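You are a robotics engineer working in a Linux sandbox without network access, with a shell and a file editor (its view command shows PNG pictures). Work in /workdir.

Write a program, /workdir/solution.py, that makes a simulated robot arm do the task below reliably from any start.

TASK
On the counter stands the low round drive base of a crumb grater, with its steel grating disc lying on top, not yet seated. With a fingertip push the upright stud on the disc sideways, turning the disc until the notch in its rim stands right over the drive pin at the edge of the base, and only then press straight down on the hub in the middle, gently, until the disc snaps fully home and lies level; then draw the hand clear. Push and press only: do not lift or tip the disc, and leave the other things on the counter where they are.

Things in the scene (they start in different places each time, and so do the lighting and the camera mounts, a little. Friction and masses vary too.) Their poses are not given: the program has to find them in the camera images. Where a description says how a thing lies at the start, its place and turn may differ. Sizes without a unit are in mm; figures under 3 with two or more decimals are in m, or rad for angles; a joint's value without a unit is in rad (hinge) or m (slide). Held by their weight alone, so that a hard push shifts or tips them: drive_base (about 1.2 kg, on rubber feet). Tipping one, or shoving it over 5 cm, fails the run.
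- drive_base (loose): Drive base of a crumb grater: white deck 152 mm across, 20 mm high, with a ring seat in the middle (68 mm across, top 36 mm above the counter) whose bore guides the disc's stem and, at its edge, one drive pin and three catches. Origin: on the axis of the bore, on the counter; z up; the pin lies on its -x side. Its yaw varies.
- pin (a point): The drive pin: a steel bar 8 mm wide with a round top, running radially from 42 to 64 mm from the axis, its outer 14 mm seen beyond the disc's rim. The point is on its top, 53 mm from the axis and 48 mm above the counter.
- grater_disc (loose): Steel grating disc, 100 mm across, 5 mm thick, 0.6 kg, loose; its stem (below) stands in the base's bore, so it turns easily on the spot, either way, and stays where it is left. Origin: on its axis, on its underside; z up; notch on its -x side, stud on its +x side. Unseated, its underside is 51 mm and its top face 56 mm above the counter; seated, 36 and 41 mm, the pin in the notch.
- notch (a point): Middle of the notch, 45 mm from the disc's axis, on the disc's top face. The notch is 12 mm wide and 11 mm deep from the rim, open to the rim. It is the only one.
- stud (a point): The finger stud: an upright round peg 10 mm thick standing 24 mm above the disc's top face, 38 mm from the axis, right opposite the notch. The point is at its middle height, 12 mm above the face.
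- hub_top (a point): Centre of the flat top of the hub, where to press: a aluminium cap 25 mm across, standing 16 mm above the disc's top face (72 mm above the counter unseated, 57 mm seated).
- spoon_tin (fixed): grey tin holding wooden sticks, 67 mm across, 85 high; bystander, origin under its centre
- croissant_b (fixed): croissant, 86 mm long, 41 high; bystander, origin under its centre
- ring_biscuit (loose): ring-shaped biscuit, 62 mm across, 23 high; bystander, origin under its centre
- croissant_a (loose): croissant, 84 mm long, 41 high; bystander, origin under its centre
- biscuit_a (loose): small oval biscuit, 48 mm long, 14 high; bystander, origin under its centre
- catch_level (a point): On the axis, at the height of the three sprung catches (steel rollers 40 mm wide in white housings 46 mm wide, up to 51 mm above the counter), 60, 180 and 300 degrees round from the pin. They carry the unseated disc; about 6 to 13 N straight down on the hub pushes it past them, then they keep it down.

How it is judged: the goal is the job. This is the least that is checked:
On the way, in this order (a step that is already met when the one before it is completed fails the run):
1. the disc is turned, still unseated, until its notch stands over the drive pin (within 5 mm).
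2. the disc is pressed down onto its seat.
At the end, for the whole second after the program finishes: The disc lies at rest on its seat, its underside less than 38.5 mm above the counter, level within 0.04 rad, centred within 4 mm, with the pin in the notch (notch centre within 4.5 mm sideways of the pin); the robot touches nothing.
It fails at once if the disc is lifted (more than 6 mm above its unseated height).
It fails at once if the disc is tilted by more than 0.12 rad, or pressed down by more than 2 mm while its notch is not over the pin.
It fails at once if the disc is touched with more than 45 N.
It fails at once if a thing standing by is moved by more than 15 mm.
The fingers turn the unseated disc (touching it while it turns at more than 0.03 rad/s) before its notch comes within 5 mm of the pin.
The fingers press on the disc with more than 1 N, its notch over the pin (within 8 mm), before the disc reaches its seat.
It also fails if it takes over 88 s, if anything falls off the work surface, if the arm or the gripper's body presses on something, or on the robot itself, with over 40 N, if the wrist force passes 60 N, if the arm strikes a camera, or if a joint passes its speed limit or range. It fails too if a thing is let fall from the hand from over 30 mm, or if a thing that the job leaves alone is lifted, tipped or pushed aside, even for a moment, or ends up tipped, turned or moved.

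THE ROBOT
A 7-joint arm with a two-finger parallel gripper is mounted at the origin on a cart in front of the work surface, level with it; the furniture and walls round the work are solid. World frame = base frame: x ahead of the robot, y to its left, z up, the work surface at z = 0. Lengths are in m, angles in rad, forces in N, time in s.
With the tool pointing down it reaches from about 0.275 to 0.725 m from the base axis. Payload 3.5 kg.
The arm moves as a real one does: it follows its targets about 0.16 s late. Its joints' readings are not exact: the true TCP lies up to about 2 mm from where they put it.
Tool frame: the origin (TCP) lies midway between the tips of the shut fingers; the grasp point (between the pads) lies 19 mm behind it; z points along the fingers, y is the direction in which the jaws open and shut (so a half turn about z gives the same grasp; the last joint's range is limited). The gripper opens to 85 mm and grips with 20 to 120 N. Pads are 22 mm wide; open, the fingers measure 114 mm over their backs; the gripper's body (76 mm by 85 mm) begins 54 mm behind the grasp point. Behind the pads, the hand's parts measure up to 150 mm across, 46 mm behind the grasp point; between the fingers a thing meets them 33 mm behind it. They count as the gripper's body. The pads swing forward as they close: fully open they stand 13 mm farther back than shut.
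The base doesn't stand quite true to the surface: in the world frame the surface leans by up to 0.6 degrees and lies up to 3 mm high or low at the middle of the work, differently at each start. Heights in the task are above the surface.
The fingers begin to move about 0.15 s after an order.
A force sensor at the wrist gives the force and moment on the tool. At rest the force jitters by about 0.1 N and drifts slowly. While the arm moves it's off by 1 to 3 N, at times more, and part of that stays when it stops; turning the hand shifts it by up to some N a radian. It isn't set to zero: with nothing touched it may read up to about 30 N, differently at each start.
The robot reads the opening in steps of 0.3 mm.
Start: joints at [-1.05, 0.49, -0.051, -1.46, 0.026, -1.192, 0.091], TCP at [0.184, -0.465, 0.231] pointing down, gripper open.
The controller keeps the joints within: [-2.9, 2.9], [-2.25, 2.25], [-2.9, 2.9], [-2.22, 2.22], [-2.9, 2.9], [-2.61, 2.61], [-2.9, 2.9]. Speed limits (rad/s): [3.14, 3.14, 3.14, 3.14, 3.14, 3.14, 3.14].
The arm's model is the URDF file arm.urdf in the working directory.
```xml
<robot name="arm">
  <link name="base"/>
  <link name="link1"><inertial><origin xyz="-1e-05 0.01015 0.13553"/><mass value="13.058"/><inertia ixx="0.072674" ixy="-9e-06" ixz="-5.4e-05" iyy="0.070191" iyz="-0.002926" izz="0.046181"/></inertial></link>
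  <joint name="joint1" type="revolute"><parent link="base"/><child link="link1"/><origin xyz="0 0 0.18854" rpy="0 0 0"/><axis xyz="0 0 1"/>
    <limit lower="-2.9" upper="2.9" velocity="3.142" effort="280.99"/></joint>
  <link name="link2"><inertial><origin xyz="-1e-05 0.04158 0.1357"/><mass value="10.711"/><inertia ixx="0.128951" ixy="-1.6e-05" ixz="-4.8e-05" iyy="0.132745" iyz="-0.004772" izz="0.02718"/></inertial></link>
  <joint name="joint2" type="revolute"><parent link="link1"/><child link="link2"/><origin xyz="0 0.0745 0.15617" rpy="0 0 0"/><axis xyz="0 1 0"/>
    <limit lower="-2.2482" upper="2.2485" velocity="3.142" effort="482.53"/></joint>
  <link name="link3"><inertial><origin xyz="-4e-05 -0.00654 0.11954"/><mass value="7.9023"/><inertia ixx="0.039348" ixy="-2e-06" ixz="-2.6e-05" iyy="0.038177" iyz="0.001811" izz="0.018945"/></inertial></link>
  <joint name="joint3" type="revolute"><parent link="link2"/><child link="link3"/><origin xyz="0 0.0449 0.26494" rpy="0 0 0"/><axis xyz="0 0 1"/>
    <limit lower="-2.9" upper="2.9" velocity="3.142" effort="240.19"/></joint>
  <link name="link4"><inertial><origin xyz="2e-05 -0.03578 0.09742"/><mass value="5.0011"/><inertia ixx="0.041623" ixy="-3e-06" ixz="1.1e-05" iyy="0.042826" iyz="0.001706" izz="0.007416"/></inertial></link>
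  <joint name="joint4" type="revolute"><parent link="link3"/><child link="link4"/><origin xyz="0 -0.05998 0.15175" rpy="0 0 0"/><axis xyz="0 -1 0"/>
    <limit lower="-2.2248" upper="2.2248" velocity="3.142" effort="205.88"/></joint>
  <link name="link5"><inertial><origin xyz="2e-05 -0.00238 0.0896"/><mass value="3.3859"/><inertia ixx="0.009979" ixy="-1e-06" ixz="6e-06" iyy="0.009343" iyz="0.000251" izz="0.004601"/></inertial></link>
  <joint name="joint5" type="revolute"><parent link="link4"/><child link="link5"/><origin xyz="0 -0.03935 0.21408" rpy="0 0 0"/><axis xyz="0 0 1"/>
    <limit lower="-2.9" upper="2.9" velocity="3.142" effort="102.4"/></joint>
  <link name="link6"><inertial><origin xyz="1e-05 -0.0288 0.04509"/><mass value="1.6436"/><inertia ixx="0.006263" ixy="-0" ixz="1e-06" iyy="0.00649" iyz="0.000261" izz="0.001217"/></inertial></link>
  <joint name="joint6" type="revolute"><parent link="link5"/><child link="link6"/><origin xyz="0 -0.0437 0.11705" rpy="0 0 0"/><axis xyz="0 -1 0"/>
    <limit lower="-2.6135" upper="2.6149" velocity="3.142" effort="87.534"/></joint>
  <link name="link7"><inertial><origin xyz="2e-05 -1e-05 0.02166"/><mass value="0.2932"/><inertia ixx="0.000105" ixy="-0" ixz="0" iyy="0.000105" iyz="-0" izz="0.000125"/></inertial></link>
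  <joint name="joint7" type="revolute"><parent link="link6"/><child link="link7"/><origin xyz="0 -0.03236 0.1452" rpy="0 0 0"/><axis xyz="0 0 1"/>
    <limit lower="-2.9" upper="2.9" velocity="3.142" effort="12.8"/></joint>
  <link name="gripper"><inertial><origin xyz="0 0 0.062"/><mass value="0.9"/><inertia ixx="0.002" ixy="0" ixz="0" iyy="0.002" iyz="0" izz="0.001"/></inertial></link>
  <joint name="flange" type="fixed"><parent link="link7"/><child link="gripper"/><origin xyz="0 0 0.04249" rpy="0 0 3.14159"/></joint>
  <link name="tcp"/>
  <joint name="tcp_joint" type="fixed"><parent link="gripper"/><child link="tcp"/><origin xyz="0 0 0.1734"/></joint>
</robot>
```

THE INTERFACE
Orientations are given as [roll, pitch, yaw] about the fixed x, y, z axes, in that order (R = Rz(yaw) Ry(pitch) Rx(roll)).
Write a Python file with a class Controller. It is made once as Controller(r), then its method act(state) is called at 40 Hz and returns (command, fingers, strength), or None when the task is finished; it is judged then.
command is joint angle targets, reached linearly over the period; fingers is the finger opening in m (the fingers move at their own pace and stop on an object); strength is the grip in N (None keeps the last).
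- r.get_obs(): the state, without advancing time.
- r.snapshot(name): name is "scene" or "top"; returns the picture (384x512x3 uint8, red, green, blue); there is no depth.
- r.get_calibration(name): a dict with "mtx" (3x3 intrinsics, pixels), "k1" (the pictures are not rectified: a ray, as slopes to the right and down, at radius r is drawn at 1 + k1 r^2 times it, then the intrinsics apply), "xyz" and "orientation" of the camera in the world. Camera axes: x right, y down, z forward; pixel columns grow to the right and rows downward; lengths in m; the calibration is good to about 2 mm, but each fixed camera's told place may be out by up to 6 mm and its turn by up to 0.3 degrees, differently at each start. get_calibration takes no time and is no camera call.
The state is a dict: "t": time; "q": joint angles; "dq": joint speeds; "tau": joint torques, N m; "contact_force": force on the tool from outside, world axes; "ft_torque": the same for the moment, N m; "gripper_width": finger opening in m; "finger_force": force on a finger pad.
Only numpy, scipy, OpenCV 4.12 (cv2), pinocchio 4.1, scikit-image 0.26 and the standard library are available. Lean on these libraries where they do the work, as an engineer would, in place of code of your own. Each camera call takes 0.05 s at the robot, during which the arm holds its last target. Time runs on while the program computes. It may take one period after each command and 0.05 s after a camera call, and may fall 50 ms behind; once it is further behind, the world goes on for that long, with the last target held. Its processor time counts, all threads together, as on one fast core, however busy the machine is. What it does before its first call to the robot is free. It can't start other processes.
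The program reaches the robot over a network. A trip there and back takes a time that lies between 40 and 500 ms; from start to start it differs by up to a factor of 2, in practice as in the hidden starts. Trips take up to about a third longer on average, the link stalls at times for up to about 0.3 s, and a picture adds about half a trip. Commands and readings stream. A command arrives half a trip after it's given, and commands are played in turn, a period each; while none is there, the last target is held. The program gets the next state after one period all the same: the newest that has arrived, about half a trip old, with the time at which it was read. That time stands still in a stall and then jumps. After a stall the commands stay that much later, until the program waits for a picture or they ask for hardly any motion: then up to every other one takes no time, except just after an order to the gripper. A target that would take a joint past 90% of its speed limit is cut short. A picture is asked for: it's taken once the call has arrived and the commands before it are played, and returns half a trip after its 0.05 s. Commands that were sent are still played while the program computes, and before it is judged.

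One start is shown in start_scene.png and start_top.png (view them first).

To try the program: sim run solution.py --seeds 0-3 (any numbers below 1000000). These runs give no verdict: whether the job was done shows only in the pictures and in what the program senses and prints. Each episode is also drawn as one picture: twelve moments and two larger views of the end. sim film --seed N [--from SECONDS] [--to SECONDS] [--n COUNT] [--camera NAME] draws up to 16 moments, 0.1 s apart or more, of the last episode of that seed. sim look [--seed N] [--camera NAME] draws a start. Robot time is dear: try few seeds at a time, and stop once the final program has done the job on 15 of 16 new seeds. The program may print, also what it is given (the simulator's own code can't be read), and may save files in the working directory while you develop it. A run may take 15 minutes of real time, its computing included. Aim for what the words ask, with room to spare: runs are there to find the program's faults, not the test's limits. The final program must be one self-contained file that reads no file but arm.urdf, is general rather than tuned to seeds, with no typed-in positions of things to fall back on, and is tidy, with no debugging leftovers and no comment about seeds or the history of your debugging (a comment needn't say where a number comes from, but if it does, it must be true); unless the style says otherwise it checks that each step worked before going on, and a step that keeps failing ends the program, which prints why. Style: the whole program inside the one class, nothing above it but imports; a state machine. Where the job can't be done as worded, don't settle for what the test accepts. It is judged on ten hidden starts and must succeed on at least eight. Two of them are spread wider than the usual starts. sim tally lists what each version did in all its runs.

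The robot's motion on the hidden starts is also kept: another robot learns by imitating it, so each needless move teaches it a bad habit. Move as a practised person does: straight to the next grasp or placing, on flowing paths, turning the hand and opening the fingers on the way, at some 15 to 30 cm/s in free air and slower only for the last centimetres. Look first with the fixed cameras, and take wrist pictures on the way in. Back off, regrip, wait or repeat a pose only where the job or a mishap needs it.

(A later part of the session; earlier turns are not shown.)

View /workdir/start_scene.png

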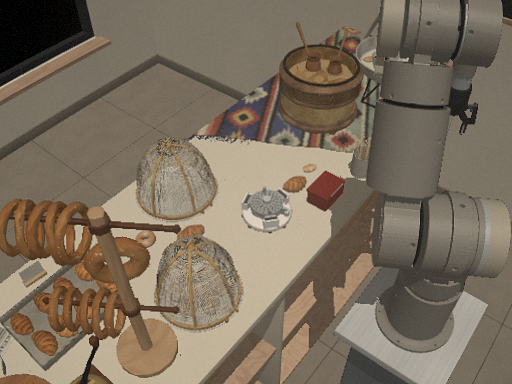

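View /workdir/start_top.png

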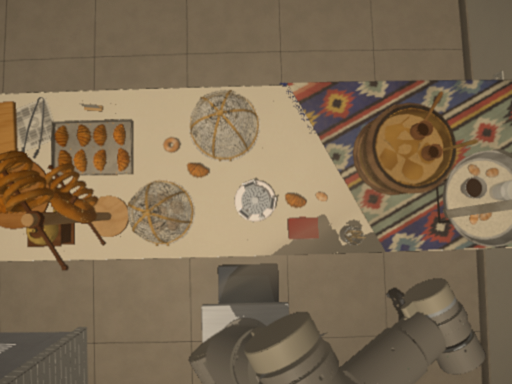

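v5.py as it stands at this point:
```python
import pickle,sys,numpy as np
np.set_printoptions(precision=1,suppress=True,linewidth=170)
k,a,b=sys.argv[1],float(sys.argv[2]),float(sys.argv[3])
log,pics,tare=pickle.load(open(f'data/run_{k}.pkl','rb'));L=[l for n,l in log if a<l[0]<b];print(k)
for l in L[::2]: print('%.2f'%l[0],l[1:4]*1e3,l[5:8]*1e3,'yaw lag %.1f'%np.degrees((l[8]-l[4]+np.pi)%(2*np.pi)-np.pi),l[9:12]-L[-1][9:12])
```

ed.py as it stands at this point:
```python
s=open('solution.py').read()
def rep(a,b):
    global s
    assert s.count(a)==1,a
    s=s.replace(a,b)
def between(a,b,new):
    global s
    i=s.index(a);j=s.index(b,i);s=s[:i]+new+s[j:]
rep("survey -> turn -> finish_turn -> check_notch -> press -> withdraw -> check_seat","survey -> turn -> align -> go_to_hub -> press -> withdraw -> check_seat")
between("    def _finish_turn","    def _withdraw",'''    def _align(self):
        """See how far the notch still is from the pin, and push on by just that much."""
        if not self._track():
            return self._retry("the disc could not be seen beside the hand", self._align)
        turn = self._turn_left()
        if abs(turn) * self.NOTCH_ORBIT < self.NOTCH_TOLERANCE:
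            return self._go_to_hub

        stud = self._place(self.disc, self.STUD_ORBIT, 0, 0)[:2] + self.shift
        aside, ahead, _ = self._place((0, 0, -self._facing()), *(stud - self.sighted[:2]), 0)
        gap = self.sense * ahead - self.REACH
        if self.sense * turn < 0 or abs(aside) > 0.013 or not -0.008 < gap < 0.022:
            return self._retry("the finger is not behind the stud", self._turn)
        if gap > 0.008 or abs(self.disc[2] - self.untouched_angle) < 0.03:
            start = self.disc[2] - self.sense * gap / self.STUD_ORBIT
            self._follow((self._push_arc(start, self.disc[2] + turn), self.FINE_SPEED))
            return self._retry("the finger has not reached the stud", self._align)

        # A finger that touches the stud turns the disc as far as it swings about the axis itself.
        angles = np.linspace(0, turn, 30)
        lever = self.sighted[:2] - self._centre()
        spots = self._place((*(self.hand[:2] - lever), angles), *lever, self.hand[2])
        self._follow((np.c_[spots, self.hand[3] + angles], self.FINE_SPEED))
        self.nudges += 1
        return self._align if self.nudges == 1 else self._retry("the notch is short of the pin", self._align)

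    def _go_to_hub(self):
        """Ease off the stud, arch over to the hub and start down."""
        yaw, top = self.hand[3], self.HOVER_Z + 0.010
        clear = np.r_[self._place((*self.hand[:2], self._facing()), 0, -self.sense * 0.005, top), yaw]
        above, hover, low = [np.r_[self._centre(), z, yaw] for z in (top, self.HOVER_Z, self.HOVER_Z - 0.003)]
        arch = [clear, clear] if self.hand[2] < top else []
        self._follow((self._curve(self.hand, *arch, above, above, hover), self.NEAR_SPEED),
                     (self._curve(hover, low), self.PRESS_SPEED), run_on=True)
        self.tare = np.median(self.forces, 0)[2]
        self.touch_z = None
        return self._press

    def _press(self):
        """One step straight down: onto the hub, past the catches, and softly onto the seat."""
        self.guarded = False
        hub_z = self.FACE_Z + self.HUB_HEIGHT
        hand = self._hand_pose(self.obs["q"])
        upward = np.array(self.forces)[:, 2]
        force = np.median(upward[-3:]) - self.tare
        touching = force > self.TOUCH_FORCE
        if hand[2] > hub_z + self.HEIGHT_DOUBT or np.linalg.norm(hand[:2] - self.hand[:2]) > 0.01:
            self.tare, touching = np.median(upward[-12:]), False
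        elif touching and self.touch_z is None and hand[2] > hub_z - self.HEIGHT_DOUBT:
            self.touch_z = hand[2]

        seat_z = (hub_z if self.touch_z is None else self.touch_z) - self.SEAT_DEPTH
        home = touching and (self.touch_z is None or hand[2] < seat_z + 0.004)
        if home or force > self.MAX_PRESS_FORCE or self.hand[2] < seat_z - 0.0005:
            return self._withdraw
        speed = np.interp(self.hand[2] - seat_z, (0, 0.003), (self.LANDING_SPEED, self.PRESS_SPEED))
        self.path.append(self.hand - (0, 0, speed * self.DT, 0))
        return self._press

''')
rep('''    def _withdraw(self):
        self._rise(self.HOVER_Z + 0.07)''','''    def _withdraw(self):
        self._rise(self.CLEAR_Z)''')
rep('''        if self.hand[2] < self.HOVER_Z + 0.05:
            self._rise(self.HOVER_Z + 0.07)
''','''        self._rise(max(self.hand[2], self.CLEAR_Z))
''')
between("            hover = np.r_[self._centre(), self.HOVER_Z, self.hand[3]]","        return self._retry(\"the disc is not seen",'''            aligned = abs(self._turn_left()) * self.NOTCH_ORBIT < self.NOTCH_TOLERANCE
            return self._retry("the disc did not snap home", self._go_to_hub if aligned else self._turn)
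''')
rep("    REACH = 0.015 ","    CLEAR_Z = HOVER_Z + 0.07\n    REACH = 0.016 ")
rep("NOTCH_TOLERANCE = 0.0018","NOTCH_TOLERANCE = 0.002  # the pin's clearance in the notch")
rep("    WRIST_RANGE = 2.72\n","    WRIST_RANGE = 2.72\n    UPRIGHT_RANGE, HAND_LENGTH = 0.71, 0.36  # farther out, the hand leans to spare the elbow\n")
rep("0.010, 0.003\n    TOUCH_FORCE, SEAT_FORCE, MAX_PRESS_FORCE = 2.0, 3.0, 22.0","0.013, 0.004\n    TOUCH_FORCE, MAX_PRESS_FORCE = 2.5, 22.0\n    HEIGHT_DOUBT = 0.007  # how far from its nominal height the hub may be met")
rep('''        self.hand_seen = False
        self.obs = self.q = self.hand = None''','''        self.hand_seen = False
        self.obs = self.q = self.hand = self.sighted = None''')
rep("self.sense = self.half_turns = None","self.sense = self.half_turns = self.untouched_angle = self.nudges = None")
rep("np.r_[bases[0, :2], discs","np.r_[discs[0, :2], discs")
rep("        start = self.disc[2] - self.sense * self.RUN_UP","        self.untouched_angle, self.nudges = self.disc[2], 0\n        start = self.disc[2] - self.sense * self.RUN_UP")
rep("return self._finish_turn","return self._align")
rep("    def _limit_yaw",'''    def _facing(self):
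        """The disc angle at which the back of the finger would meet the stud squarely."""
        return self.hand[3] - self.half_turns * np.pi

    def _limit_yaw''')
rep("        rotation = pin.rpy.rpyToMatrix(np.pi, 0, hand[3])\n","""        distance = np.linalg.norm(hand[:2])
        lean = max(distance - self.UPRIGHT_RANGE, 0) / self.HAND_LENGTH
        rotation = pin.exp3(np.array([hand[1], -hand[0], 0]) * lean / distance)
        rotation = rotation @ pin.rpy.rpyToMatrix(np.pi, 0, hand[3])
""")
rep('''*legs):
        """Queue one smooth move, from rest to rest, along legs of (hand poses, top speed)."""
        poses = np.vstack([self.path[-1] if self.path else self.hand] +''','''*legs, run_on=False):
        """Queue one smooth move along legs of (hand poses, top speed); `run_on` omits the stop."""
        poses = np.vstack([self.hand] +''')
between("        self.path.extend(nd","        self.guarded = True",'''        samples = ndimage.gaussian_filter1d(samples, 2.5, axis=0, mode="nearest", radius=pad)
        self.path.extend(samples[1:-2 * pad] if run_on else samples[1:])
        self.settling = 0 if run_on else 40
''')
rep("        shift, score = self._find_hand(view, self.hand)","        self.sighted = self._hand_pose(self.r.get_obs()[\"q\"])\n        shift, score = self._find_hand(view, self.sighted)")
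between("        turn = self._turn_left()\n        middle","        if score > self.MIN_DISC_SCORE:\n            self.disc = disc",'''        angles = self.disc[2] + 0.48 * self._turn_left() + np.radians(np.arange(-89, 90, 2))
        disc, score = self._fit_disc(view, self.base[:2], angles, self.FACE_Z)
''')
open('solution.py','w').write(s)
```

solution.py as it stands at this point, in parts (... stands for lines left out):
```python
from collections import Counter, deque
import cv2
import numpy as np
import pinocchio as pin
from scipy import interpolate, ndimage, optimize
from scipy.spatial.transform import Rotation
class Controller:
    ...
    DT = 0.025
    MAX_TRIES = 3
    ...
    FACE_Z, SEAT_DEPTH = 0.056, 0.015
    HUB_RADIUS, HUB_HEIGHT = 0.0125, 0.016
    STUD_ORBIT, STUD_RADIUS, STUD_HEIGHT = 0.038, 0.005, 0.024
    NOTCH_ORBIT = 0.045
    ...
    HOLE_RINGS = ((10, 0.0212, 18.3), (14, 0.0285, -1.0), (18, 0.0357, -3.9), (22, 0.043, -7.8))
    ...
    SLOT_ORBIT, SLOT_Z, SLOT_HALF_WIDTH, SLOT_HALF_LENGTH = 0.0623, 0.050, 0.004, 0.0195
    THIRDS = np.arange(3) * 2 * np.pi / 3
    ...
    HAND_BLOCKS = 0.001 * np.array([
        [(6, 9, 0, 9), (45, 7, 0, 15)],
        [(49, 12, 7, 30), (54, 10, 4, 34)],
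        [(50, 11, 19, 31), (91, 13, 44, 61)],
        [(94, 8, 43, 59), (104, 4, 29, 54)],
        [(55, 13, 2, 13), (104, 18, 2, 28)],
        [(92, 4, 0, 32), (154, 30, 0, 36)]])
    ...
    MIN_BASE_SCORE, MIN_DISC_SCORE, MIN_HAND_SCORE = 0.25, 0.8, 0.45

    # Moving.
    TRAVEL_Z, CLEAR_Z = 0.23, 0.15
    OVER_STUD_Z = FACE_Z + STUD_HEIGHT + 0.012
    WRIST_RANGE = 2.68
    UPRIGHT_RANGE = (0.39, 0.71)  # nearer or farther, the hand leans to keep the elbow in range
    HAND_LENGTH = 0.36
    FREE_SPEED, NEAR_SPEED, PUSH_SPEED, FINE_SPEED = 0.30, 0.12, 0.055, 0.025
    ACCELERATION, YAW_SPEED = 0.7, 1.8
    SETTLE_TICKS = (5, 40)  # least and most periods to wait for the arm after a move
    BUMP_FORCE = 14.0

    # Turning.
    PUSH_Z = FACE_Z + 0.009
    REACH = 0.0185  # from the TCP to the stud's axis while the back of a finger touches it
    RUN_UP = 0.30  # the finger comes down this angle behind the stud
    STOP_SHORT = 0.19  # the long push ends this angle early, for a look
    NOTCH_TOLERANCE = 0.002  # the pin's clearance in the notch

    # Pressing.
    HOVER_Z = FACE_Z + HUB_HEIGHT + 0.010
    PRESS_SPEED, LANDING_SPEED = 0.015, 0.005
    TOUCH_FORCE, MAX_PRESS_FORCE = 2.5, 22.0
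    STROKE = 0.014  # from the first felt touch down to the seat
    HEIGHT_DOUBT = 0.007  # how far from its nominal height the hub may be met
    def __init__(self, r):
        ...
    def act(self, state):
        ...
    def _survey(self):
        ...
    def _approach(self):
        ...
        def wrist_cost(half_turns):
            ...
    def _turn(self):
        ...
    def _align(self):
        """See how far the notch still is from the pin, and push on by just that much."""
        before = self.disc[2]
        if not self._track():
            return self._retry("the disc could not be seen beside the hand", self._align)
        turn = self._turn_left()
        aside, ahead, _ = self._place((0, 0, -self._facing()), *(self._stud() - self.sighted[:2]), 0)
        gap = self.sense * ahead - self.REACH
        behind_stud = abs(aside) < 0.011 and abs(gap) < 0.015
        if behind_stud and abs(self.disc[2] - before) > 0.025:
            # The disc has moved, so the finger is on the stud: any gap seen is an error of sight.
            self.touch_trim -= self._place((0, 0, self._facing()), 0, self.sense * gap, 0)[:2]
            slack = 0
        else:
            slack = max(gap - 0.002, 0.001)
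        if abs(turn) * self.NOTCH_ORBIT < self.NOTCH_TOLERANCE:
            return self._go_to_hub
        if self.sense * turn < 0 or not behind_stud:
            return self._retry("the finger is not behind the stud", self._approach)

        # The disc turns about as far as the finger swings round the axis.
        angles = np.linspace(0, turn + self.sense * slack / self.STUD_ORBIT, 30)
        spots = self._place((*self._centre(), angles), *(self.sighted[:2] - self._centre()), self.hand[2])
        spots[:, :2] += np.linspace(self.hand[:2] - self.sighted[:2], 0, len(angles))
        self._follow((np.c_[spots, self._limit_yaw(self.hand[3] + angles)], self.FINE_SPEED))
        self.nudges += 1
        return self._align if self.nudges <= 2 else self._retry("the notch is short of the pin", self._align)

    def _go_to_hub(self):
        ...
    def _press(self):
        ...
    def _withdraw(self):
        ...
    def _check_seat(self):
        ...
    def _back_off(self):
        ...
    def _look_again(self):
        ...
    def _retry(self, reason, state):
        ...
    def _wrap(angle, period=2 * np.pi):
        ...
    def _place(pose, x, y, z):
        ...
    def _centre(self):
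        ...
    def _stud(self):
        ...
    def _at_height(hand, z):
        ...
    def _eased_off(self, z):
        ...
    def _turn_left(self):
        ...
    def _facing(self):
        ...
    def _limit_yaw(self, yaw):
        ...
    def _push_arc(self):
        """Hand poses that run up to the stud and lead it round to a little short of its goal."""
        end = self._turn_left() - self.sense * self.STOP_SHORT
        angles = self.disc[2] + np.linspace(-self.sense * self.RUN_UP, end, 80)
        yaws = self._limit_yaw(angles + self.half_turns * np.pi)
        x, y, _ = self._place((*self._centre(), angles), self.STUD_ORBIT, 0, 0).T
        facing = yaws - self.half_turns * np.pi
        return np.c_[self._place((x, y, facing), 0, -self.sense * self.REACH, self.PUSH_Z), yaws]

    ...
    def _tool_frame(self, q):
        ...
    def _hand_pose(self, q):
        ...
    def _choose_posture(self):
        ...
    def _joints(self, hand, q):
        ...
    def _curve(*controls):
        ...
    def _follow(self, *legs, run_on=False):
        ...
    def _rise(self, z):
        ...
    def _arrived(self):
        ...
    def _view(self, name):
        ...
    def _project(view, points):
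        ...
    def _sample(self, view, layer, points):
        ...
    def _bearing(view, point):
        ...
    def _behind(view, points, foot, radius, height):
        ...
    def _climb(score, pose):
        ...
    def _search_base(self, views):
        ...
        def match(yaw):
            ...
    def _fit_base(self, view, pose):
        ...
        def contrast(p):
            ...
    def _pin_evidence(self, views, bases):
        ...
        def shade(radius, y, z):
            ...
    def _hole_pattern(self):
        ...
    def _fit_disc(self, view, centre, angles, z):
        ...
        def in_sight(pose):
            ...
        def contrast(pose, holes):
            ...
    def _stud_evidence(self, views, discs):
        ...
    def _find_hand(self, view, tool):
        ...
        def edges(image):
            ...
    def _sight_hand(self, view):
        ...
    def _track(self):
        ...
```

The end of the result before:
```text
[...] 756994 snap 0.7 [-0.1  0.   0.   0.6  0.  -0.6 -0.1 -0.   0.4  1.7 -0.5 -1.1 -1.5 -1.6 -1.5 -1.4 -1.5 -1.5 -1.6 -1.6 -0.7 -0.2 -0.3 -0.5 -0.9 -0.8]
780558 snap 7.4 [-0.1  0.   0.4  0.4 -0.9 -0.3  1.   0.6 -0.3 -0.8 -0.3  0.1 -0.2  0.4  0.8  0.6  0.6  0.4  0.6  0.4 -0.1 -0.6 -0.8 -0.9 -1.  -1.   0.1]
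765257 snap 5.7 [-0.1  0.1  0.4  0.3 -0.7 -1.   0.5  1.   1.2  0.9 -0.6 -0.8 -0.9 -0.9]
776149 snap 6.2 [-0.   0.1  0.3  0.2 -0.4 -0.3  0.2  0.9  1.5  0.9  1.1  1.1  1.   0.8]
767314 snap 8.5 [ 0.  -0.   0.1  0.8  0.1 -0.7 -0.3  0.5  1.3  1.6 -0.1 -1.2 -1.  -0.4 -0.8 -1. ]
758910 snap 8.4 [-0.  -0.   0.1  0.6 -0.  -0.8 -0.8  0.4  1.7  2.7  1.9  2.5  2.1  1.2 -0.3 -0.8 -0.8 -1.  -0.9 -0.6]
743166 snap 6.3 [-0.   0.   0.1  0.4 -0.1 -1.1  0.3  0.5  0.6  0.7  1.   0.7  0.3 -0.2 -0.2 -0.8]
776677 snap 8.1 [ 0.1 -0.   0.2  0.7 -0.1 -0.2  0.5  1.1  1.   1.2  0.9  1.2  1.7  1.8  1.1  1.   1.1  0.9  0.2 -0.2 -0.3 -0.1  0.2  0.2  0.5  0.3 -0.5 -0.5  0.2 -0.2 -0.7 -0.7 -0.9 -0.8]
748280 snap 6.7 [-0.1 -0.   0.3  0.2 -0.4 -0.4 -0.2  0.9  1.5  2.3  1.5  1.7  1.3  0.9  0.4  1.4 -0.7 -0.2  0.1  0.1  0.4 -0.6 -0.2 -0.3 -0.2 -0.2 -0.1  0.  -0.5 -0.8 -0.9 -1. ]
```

```bash
cd /workdir; cat > v9.py <<'E'
import pickle,sys,numpy as np,cv2
T=[]
for k in sys.argv[1:]:
    log,pics,tare=pickle.load(open(f'data/run_{k}.pkl','rb'));i=[j for j,l in enumerate(log) if l[0]=='_align'];A=np.array([l for n,l in log[i[0]:i[0]+190]]);z0=np.median(A[1:8,11])
    im=np.full((400,640,3),255,'u1');t=(A[:,0]-A[1,0])*120
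    for y in range(0,400,25):im[y]=225
    im[:,::120]=225;im[175]=150;im[325]=150
    pl=lambda y,c:cv2.polylines(im,[np.c_[t,np.clip(y,-5,405)].astype('i4')],0,c,1,cv2.LINE_AA)
    pl(175-(A[:,3]-.065)*25e3,(160,160,160));pl(175-(A[:,7]-.065)*25e3,(255,0,0));pl(325-np.convolve(A[:,11]-z0,np.ones(3)/3,'same')*25,(0,0,255))
    r=np.hypot(A[:,5],A[:,6]);pl(175-(r-r[0])*2e3,(0,160,0));cv2.putText(im,k,(500,20),0,.6,0);im[:,-1]=0;im[-1]=0;T.append(im)
T+=[T[0]*0]*(-len(T)%3);cv2.imwrite('z.png',np.vstack([np.hstack(T[i:i+3]) for i in range(0,len(T),3)]))
E
python3 v9.py 756994 780558 765257 776149 767314 758910 743166 776677 748280 769841 744481 775069
```

View /workdir/z.png

```text
Traceback (most recent call last):
  File "/workdir/v9.py", line 4, in <module>
    log,pics,tare=pickle.load(open(f'data/run_{k}.pkl','rb'));i=[j for j,l in enumerate(log) if l[0]=='_align'];A=np.array([l for n,l in log[i[0]:i[0]+190]]);z0=np.median(A[1:8,11])
                                                                                                                                             ~^^^
IndexError: list index out of range
```

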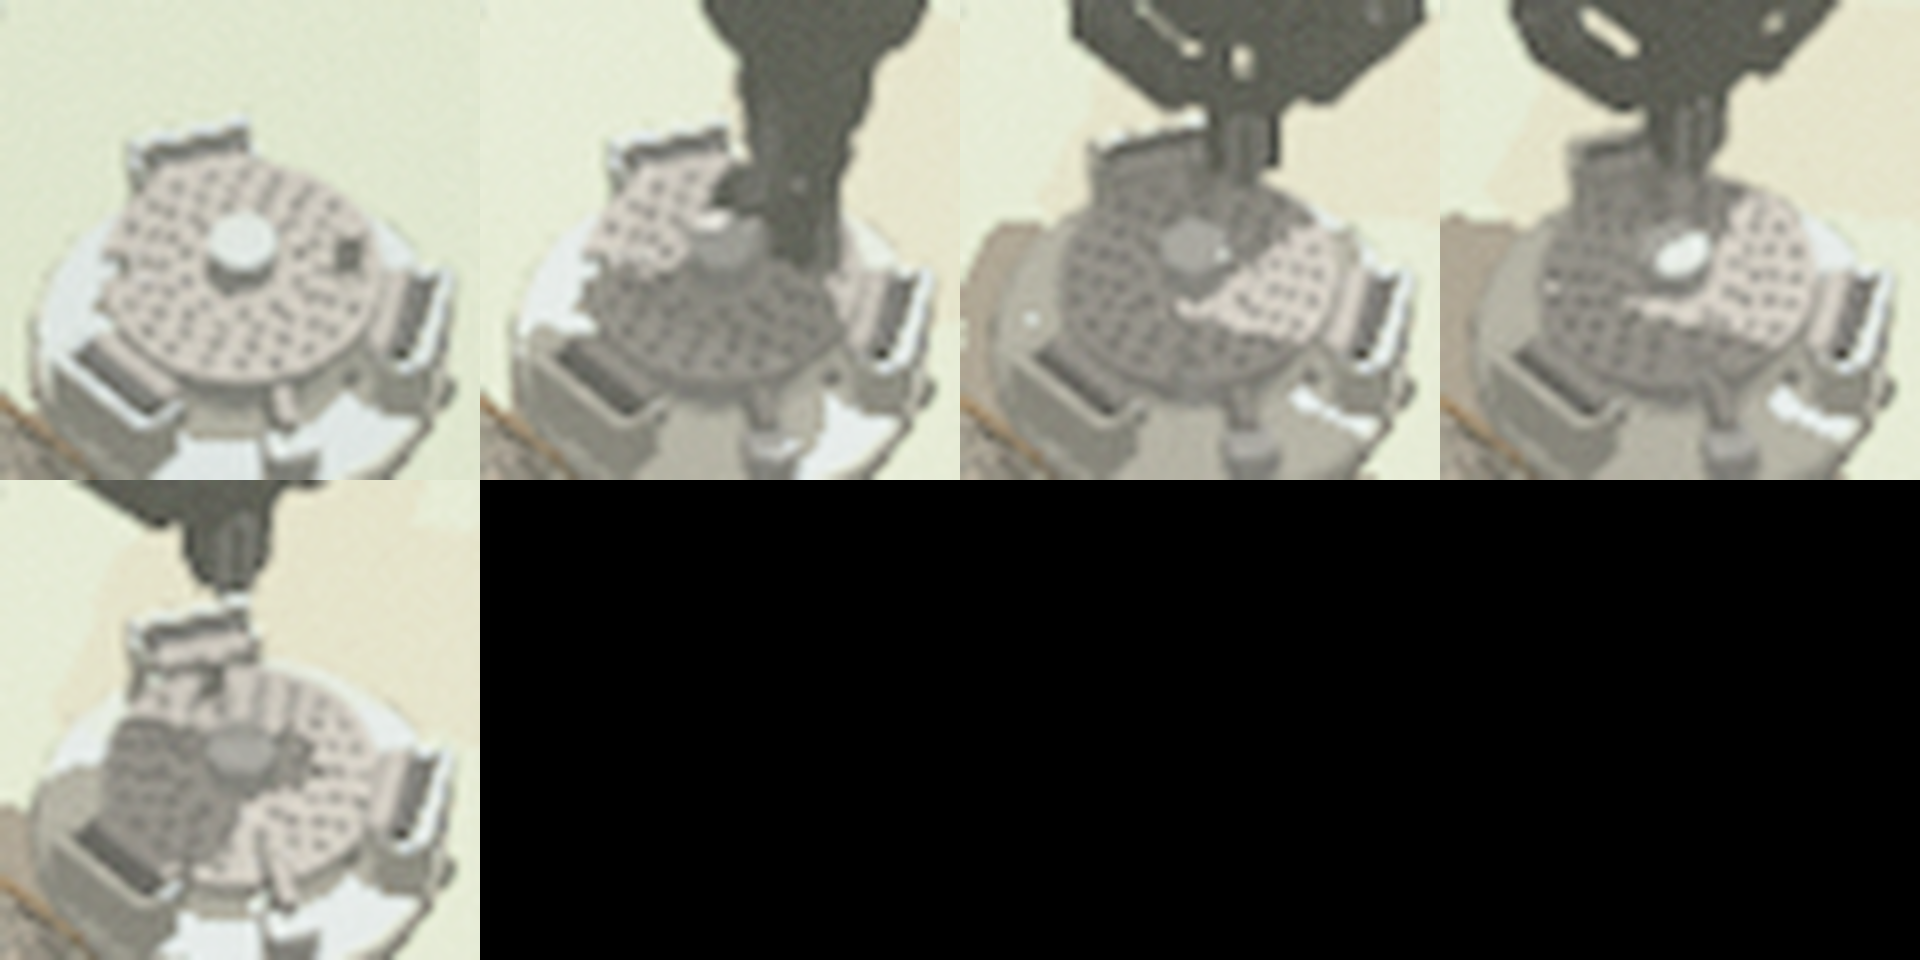

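```bash
cd /workdir; python3 v9.py 756994 780558 765257 776149 767314 758910 743166 776677 748280
```

View /workdir/z.png

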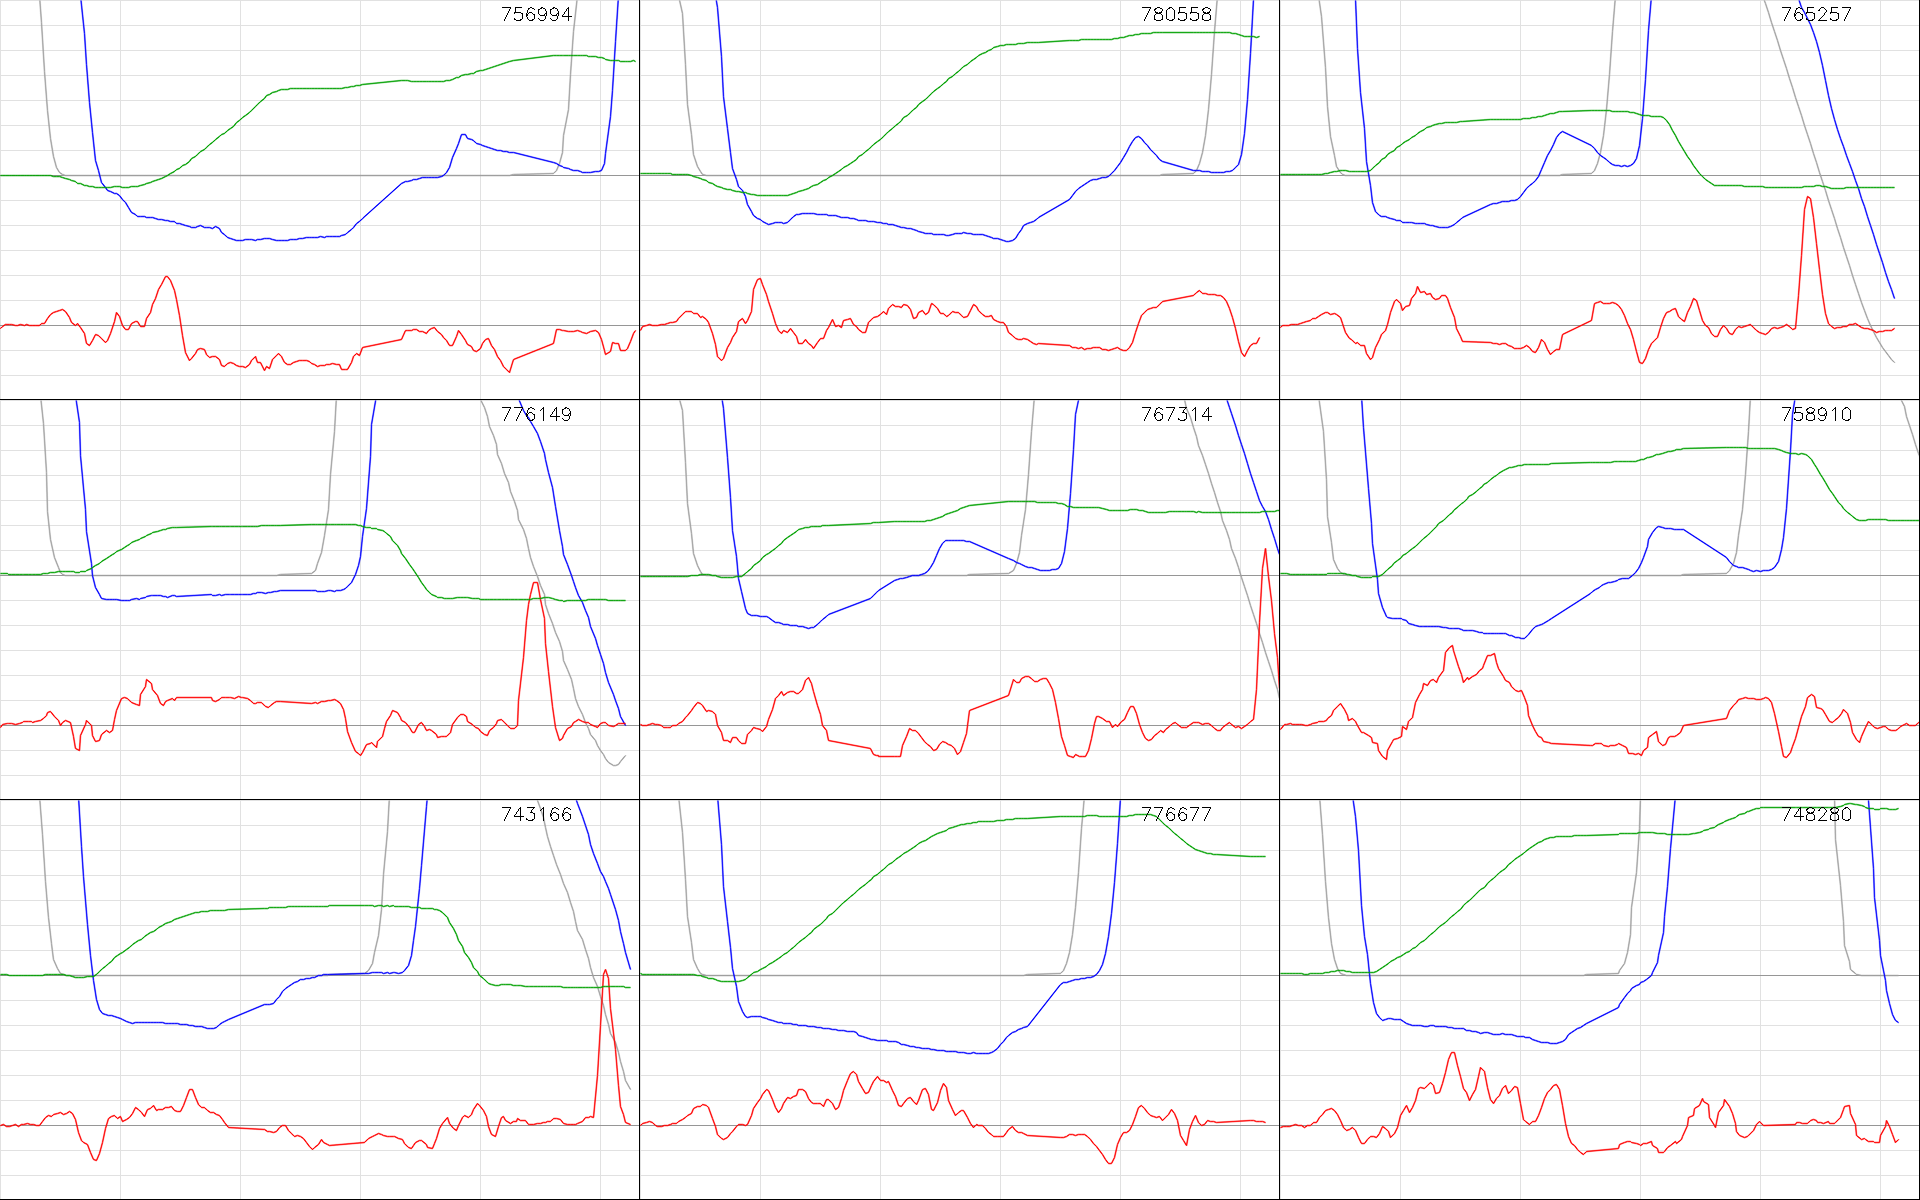

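```bash
cd /workdir; cat > v10.py <<'E'
import pickle,sys,numpy as np
np.set_printoptions(precision=1,suppress=True,linewidth=250)
for k in sys.argv[1:]:
    log,pics,tare=pickle.load(open(f'data/run_{k}.pkl','rb'));A=np.array([l for n,l in log if n=='_align']);P=np.array([l for n,l in log if n=='_press'])
    f0=np.median(A[1:8,9:12],0);f1=np.median(P[50:62,9:12],0);yaw=np.unwrap(A[:,8]);u=(yaw-yaw[0])/(yaw[-1]-yaw[0]);F=A[:,9:12]-f0-u[:,None]*(f1-f0)
    sg=np.sign(yaw[-1]-yaw[0]);a=yaw+np.round((pics[-1][5][2]-yaw[-1])/np.pi)*np.pi
    n=len(A)//6*6;m=lambda x:x[:n].reshape(-1,6).mean(1)
    print(k,'\n v',m(np.gradient(yaw)*40*3.8*sg),'\n N',m(sg*(F[:,0]*np.sin(a)-F[:,1]*np.cos(a))),'\n R',m(F[:,0]*np.cos(a)+F[:,1]*np.sin(a)),'\n Z',m(F[:,2]))
E
python3 v10.py 756994 780558 758910 743166 765257
cat edh.py - > ed6.py <<'E'
rep("    NOTCH_TOLERANCE =","""    # The finger climbs a little as it pushes, so that friction never drags the disc past the catches.
    CLIMB, MAX_CLIMB = 0.065, 0.0055
    NOTCH_TOLERANCE =""")
rep("0.30, 0.12, 0.055, 0.025","0.30, 0.12, 0.045, 0.025")
rep("PUSH_Z = FACE_Z + 0.009","PUSH_Z = FACE_Z + 0.0085")
rep("        return np.c_[self._place((x, y, facing), 0, -self.sense * self.REACH, self.PUSH_Z), yaws]\n",'''        z = self.PUSH_Z + self._ramp(angles)
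        return np.c_[self._place((x, y, facing), 0, -self.sense * self.REACH, z), yaws]

    def _ramp(self, angles):
        """The height that the finger has gained at each of the angles of a push."""
        return np.linspace(0, min(self.CLIMB * self.STUD_ORBIT * np.ptp(angles), self.MAX_CLIMB), len(angles))
''')
rep("        spots = self._place((*self._centre(), angles), *(self.sighted[:2] - self._centre()), self.hand[2])\n","""        lever = self.sighted[:2] - self._centre()
        spots = self._place((*self._centre(), angles), *lever, self.hand[2] + self._ramp(angles))
""")
s=s.replace("_climb(","_maximise(")
open('solution.py','w').write(s)
E
python3 ed6.py; cat solution.py dbg_tail.py > dbg.py; sim run dbg.py --seeds 1000,1003,68 | grep -v "hand shift" | tee o.txt; k=$(grep -o 'file [0-9]*' o.txt | cut -d' ' -f2); python3 v9.py $k; python3 v10.py $k
```

View /workdir/z.png

```text
756994 
 v [ 0.  -0.  -0.   0.   0.6  3.2  4.4  4.9  4.9  5.1  4.9  4.7  5.2  4.8  4.5  2.   0.5  0.1  0.   0.   0.1 -0.   0.2  1.3  1.8  1.9] 
 N [ 0.   0.   0.1 -0.1  0.2  0.5  0.6  1.4  3.4  3.8  3.8  3.4  4.5  6.3  7.5  6.2  5.2  4.6  4.5  4.2  1.7  0.1  0.2  0.1  2.5  3.9] 
 R [ 0.   0.1  0.1 -0.1  0.1  0.4  0.4  0.3  0.6  2.3  2.7  0.6 -1.   1.6  3.6  3.4  3.2  2.2  2.1  1.   0.1 -0.4 -0.6 -0.5 -0.8 -0.7] 
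 Z [-0.1  0.   0.   0.6  0.  -0.6 -0.1  0.   0.4  1.7 -0.5 -1.  -1.4 -1.5 -1.4 -1.4 -1.4 -1.4 -1.5 -1.6 -0.6 -0.2 -0.2 -0.5 -0.8 -0.7]
780558 
 v [0.  0.  0.  0.  1.1 3.7 4.7 4.9 4.9 4.9 5.  4.9 4.9 4.9 4.9 4.9 4.9 4.9 4.9 3.9 1.5 0.3 0.1 0.  0.  0.  0. ] 
 N [-0.   0.  -0.   0.2  0.1 -0.   0.7  1.4  1.1  1.7  1.7  1.6  1.5  1.4  1.6  2.   1.5  1.7  1.3  1.2  0.9  0.9  0.7  0.7  0.9  1.1  1. ] 
 R [-0.  -0.   0.  -0.2 -0.1 -0.1 -0.2 -0.2 -0.5 -0.2 -0.5 -0.6 -1.1  0.  -1.  -0.8 -0.6 -0.2  1.1  1.7  1.4  0.2 -0.2 -0.2 -0.4 -0.7 -0.8] 
 Z [-0.1  0.   0.4  0.4 -0.9 -0.3  1.   0.7 -0.2 -0.7 -0.3  0.2 -0.1  0.5  0.9  0.7  0.7  0.6  0.7  0.6  0.1 -0.4 -0.6 -0.7 -0.8 -0.8  0.3]
758910 
 v [-0.1 -0.   0.  -0.   0.7  3.1  4.6  5.   4.7  5.1  4.9  4.9  3.7  1.3  0.3  0.1  0.   0.4  1.5  2.1] 
 N [-0.   0.   0.   0.1  0.1  0.5  0.3  1.4  1.7  2.5  2.4  2.6  2.5  2.4  1.6  1.2  1.3  1.2  1.2  1.3] 
 R [-0.1  0.1 -0.1  0.1  0.3 -0.   0.6 -0.1 -0.1  1.   0.9  0.6  1.5  1.4  1.2 -0.1 -0.5 -0.6 -0.4 -0.2] 
 Z [-0.  -0.   0.1  0.6 -0.  -0.8 -0.8  0.4  1.8  2.7  2.   2.5  2.2  1.3 -0.2 -0.7 -0.7 -0.9 -0.8 -0.5]
743166 
 v [ 0.   0.  -0.   0.   1.   3.6  4.5  4.7  4.8  5.1  4.5  2.2  0.5  0.1  0.1  0.9] 
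 N [ 0.  -0.2 -0.1 -0.3 -0.   0.7  0.4  1.5  1.5  1.8  1.4  1.   1.1  0.4  0.4  0.9] 
 R [-0.   0.  -0.1  0.  -0.   0.3 -0.2 -0.1  0.3  0.3 -0.1 -0.6 -0.8 -0.5 -0.4 -0.2] 
 Z [-0.   0.   0.1  0.4 -0.1 -1.1  0.2  0.4  0.5  0.6  0.9  0.6  0.2 -0.3 -0.3 -0.8]
765257 
 v [ 0.   0.  -0.   0.1  1.5  3.9  4.7  4.8  3.4  1.   0.2  0.   0.6  1.8] 
 N [-0.   0.   0.2 -0.4  0.1  0.1 -0.1  0.9  1.   1.1  1.1  1.1  1.1  1. ] 
 R [-0.   0.1  0.1  0.   0.2 -0.4 -0.6 -0.4 -0.5 -0.9 -1.1 -1.2 -1.1 -0.8] 
 Z [-0.1  0.1  0.4  0.3 -0.7 -1.   0.6  1.1  1.4  1.1 -0.4 -0.6 -0.7 -0.7]
seed 1000: ran (14.87 s, 0.07 s of it while the program computed)
  peaks (forces smoothed over 0.04 s; joint_speed as a share of its limit): {'wrist_N': 5.59, 'joint_speed': 0.37}
  printed:
     t 0.00 base [0.51 0.06 5.69] turn 107 shift [0.8  3.76]
     t 6.88 _align off [0.45 0.31] left 13.65 deg score 2.23 stud rel [ 1.68 16.89]
     t 7.95 _align off [0.43 0.16] left 6.98 deg score 2.21 stud rel [-0.17 13.38]
     t 8.91 _align off [0.51 0.1 ] left -0.15 deg score 2.18 stud rel [ 1.08 18.66]
     t 13.18 _check_seat off [ 0.69 -0.64] left -0.25 deg score 2.01 stud rel [ 1.55 17.97]
     t 13.18 _check_seat off [-1.26 -0.82] left -0.46 deg score 0.89 stud rel [-0.13 17.14]
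    Disc seated, notch 0.2 mm from the pin.
     q7 2.41 touch 0.06765227461496942 file 756994
seed 1003: ran (13.92 s, 0.07 s of it while the program computed)
  peaks (forces smoothed over 0.04 s; joint_speed as a share of its limit): {'wrist_N': 5.08, 'joint_speed': 0.44}
  printed:
     t 0.00 base [0.51 0.05 0.32] turn 152 shift [4.3  2.54]
     t 7.22 _align off [0.01 0.16] left 16.22 deg score 1.95 stud rel [ 2.92 14.91]
     t 8.35 _align off [0.26 0.39] left 1.03 deg score 2.07 stud rel [ 3.23 21.06]
     t 12.28 _check_seat off [ 0.23 -0.41] left 0.49 deg score 1.85 stud rel [ 2.93 18.13]
     t 12.28 _check_seat off [-0.93  3.69] left -9.54 deg score 1.00 stud rel [ 3.59 29.  ]
    Disc seated, notch 0.4 mm from the pin.
     q7 2.69 touch 0.07188862177489289 file 760253
seed 68: ran (13.97 s, 0.07 s of it while the program computed)
  peaks (forces smoothed over 0.04 s; joint_speed as a share of its limit): {'wrist_N': 6.31, 'joint_speed': 0.37}
  printed:
     t 0.00 base [0.53 0.03 0.25] turn 173 shift [3.39 3.04]
     t 7.52 _align off [0.07 0.17] left 15.27 deg score 2.26 stud rel [ 1.04 17.08]
     t 8.55 _align off [0.3  0.43] left 1.05 deg score 2.29 stud rel [-4.24 17.89]
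     t 12.38 _check_seat off [ 0.24 -0.63] left 0.46 deg score 2.37 stud rel [-4.3  17.81]
     t 12.38 _check_seat off [ 1.22 -2.77] left 0.17 deg score 0.74 stud rel [-3.15 15.98]
    Disc seated, notch 0.4 mm from the pin.
     q7 2.74 touch 0.0721469038512198 file 780558
seed 68 drawn, picture: /workdir/pics/film_37_68.png
seed 1000 drawn, picture: /workdir/pics/film_37_1000.png
seed 1003 drawn, picture: /workdir/pics/film_37_1003.png
3 run
756994 
 v [ 0.  -0.  -0.   0.   0.4  2.5  3.6  4.   4.   4.1  4.   3.8  4.3  3.9  4.2  3.9  3.8  2.6  0.7  0.2  0.   0.2  1.3  2.3  2.2  0.   0.1  0.8] 
 N [ 0.   0.   0.1 -0.1  0.1  0.4  0.5  0.4  2.5  2.7  3.   3.1  3.5  3.8  3.6  3.2  2.1  1.5  1.7  1.8  1.8  1.7  0.6  0.9  1.4  1.   1.2  1.7] 
 R [ 0.   0.1  0.1 -0.1  0.1  0.4  0.4  0.1 -0.5  0.4  1.2  1.3  0.7  1.3  1.2  0.6  1.  -0.1 -0.9 -0.9 -0.8 -0.7 -0.9 -0.7 -0.7  0.2  0.5 -0.2] 
 Z [-0.1  0.   0.   0.6  0.  -0.6 -0.1 -0.2 -0.4  0.2 -0.5 -0.6 -0.5 -0.4 -0.4 -0.4 -0.3 -0.4 -0.6 -1.  -0.7 -0.9 -0.2 -0.2  0.6  0.7  1.   0.6]
760253 
 v [-0.   0.   0.   0.  -0.   0.   1.1  3.2  3.9  3.9  4.   4.   3.9  4.   4.3  3.9  4.1  3.9  4.2  3.8  4.   3.8  1.9  0.3  0.1  0.9  2.   2.3] 
 N [0.  0.  0.1 0.1 0.3 0.5 0.4 2.  1.1 1.3 1.3 1.1 1.1 0.9 0.8 1.1 1.3 0.9 1.2 1.3 1.4 1.  1.1 1.3 1.2 1.1 1.5 0.8] 
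 R [-0.  -0.  -0.1 -0.3 -0.2 -0.1 -0.1 -1.2 -0.9 -0.6 -0.7  0.3 -0.1 -0.3  0.1  0.7 -0.4 -0.2  0.4  0.5  1.3  0.1  0.6  0.   0.2 -0.  -0.6 -0.8] 
 Z [ 0.   0.   0.3  0.8  0.3  0.   0.1 -0.2  0.1 -0.9 -1.4 -1.  -0.8 -0.7 -0.8 -1.1 -1.3 -1.  -1.4 -1.1 -0.7 -0.4 -0.5 -0.6 -0.7 -0.7 -0.7 -0.7]
780558 
 v [0.  0.  0.  0.  0.8 2.9 3.8 4.  4.  4.  4.  4.  4.  4.  4.  4.  4.  4.  4.  4.  4.  4.  3.8 2.1 0.6 0.1 0.  0.  0.  0. ] 
 N [-0.   0.  -0.   0.2  0.1 -0.   0.4  1.2  1.1  1.6  1.3  1.3  1.4  1.   1.4  1.7  1.5  1.3  1.   0.6  1.1  2.   1.   1.3  0.6  0.6  0.8  0.9  1.3  1.1] 
 R [-0.  -0.   0.  -0.2 -0.  -0.1 -0.  -0.1 -0.7  0.1  0.2 -0.3 -0.8  0.1 -0.5  0.   0.1 -0.4 -0.9 -0.3  0.5  0.8  0.7  1.3  0.8 -0.1 -0.2 -0.2 -0.5 -0.4] 
 Z [-0.1  0.   0.4  0.4 -0.9 -0.3  0.6  0.3  0.4 -1.  -1.  -0.7 -0.9 -0.9 -0.6 -0.5 -0.6 -1.2 -0.3 -0.3 -0.6 -0.5 -0.5 -0.4 -0.6 -0.8 -0.3 -0.4 -0.6  0. ]
```

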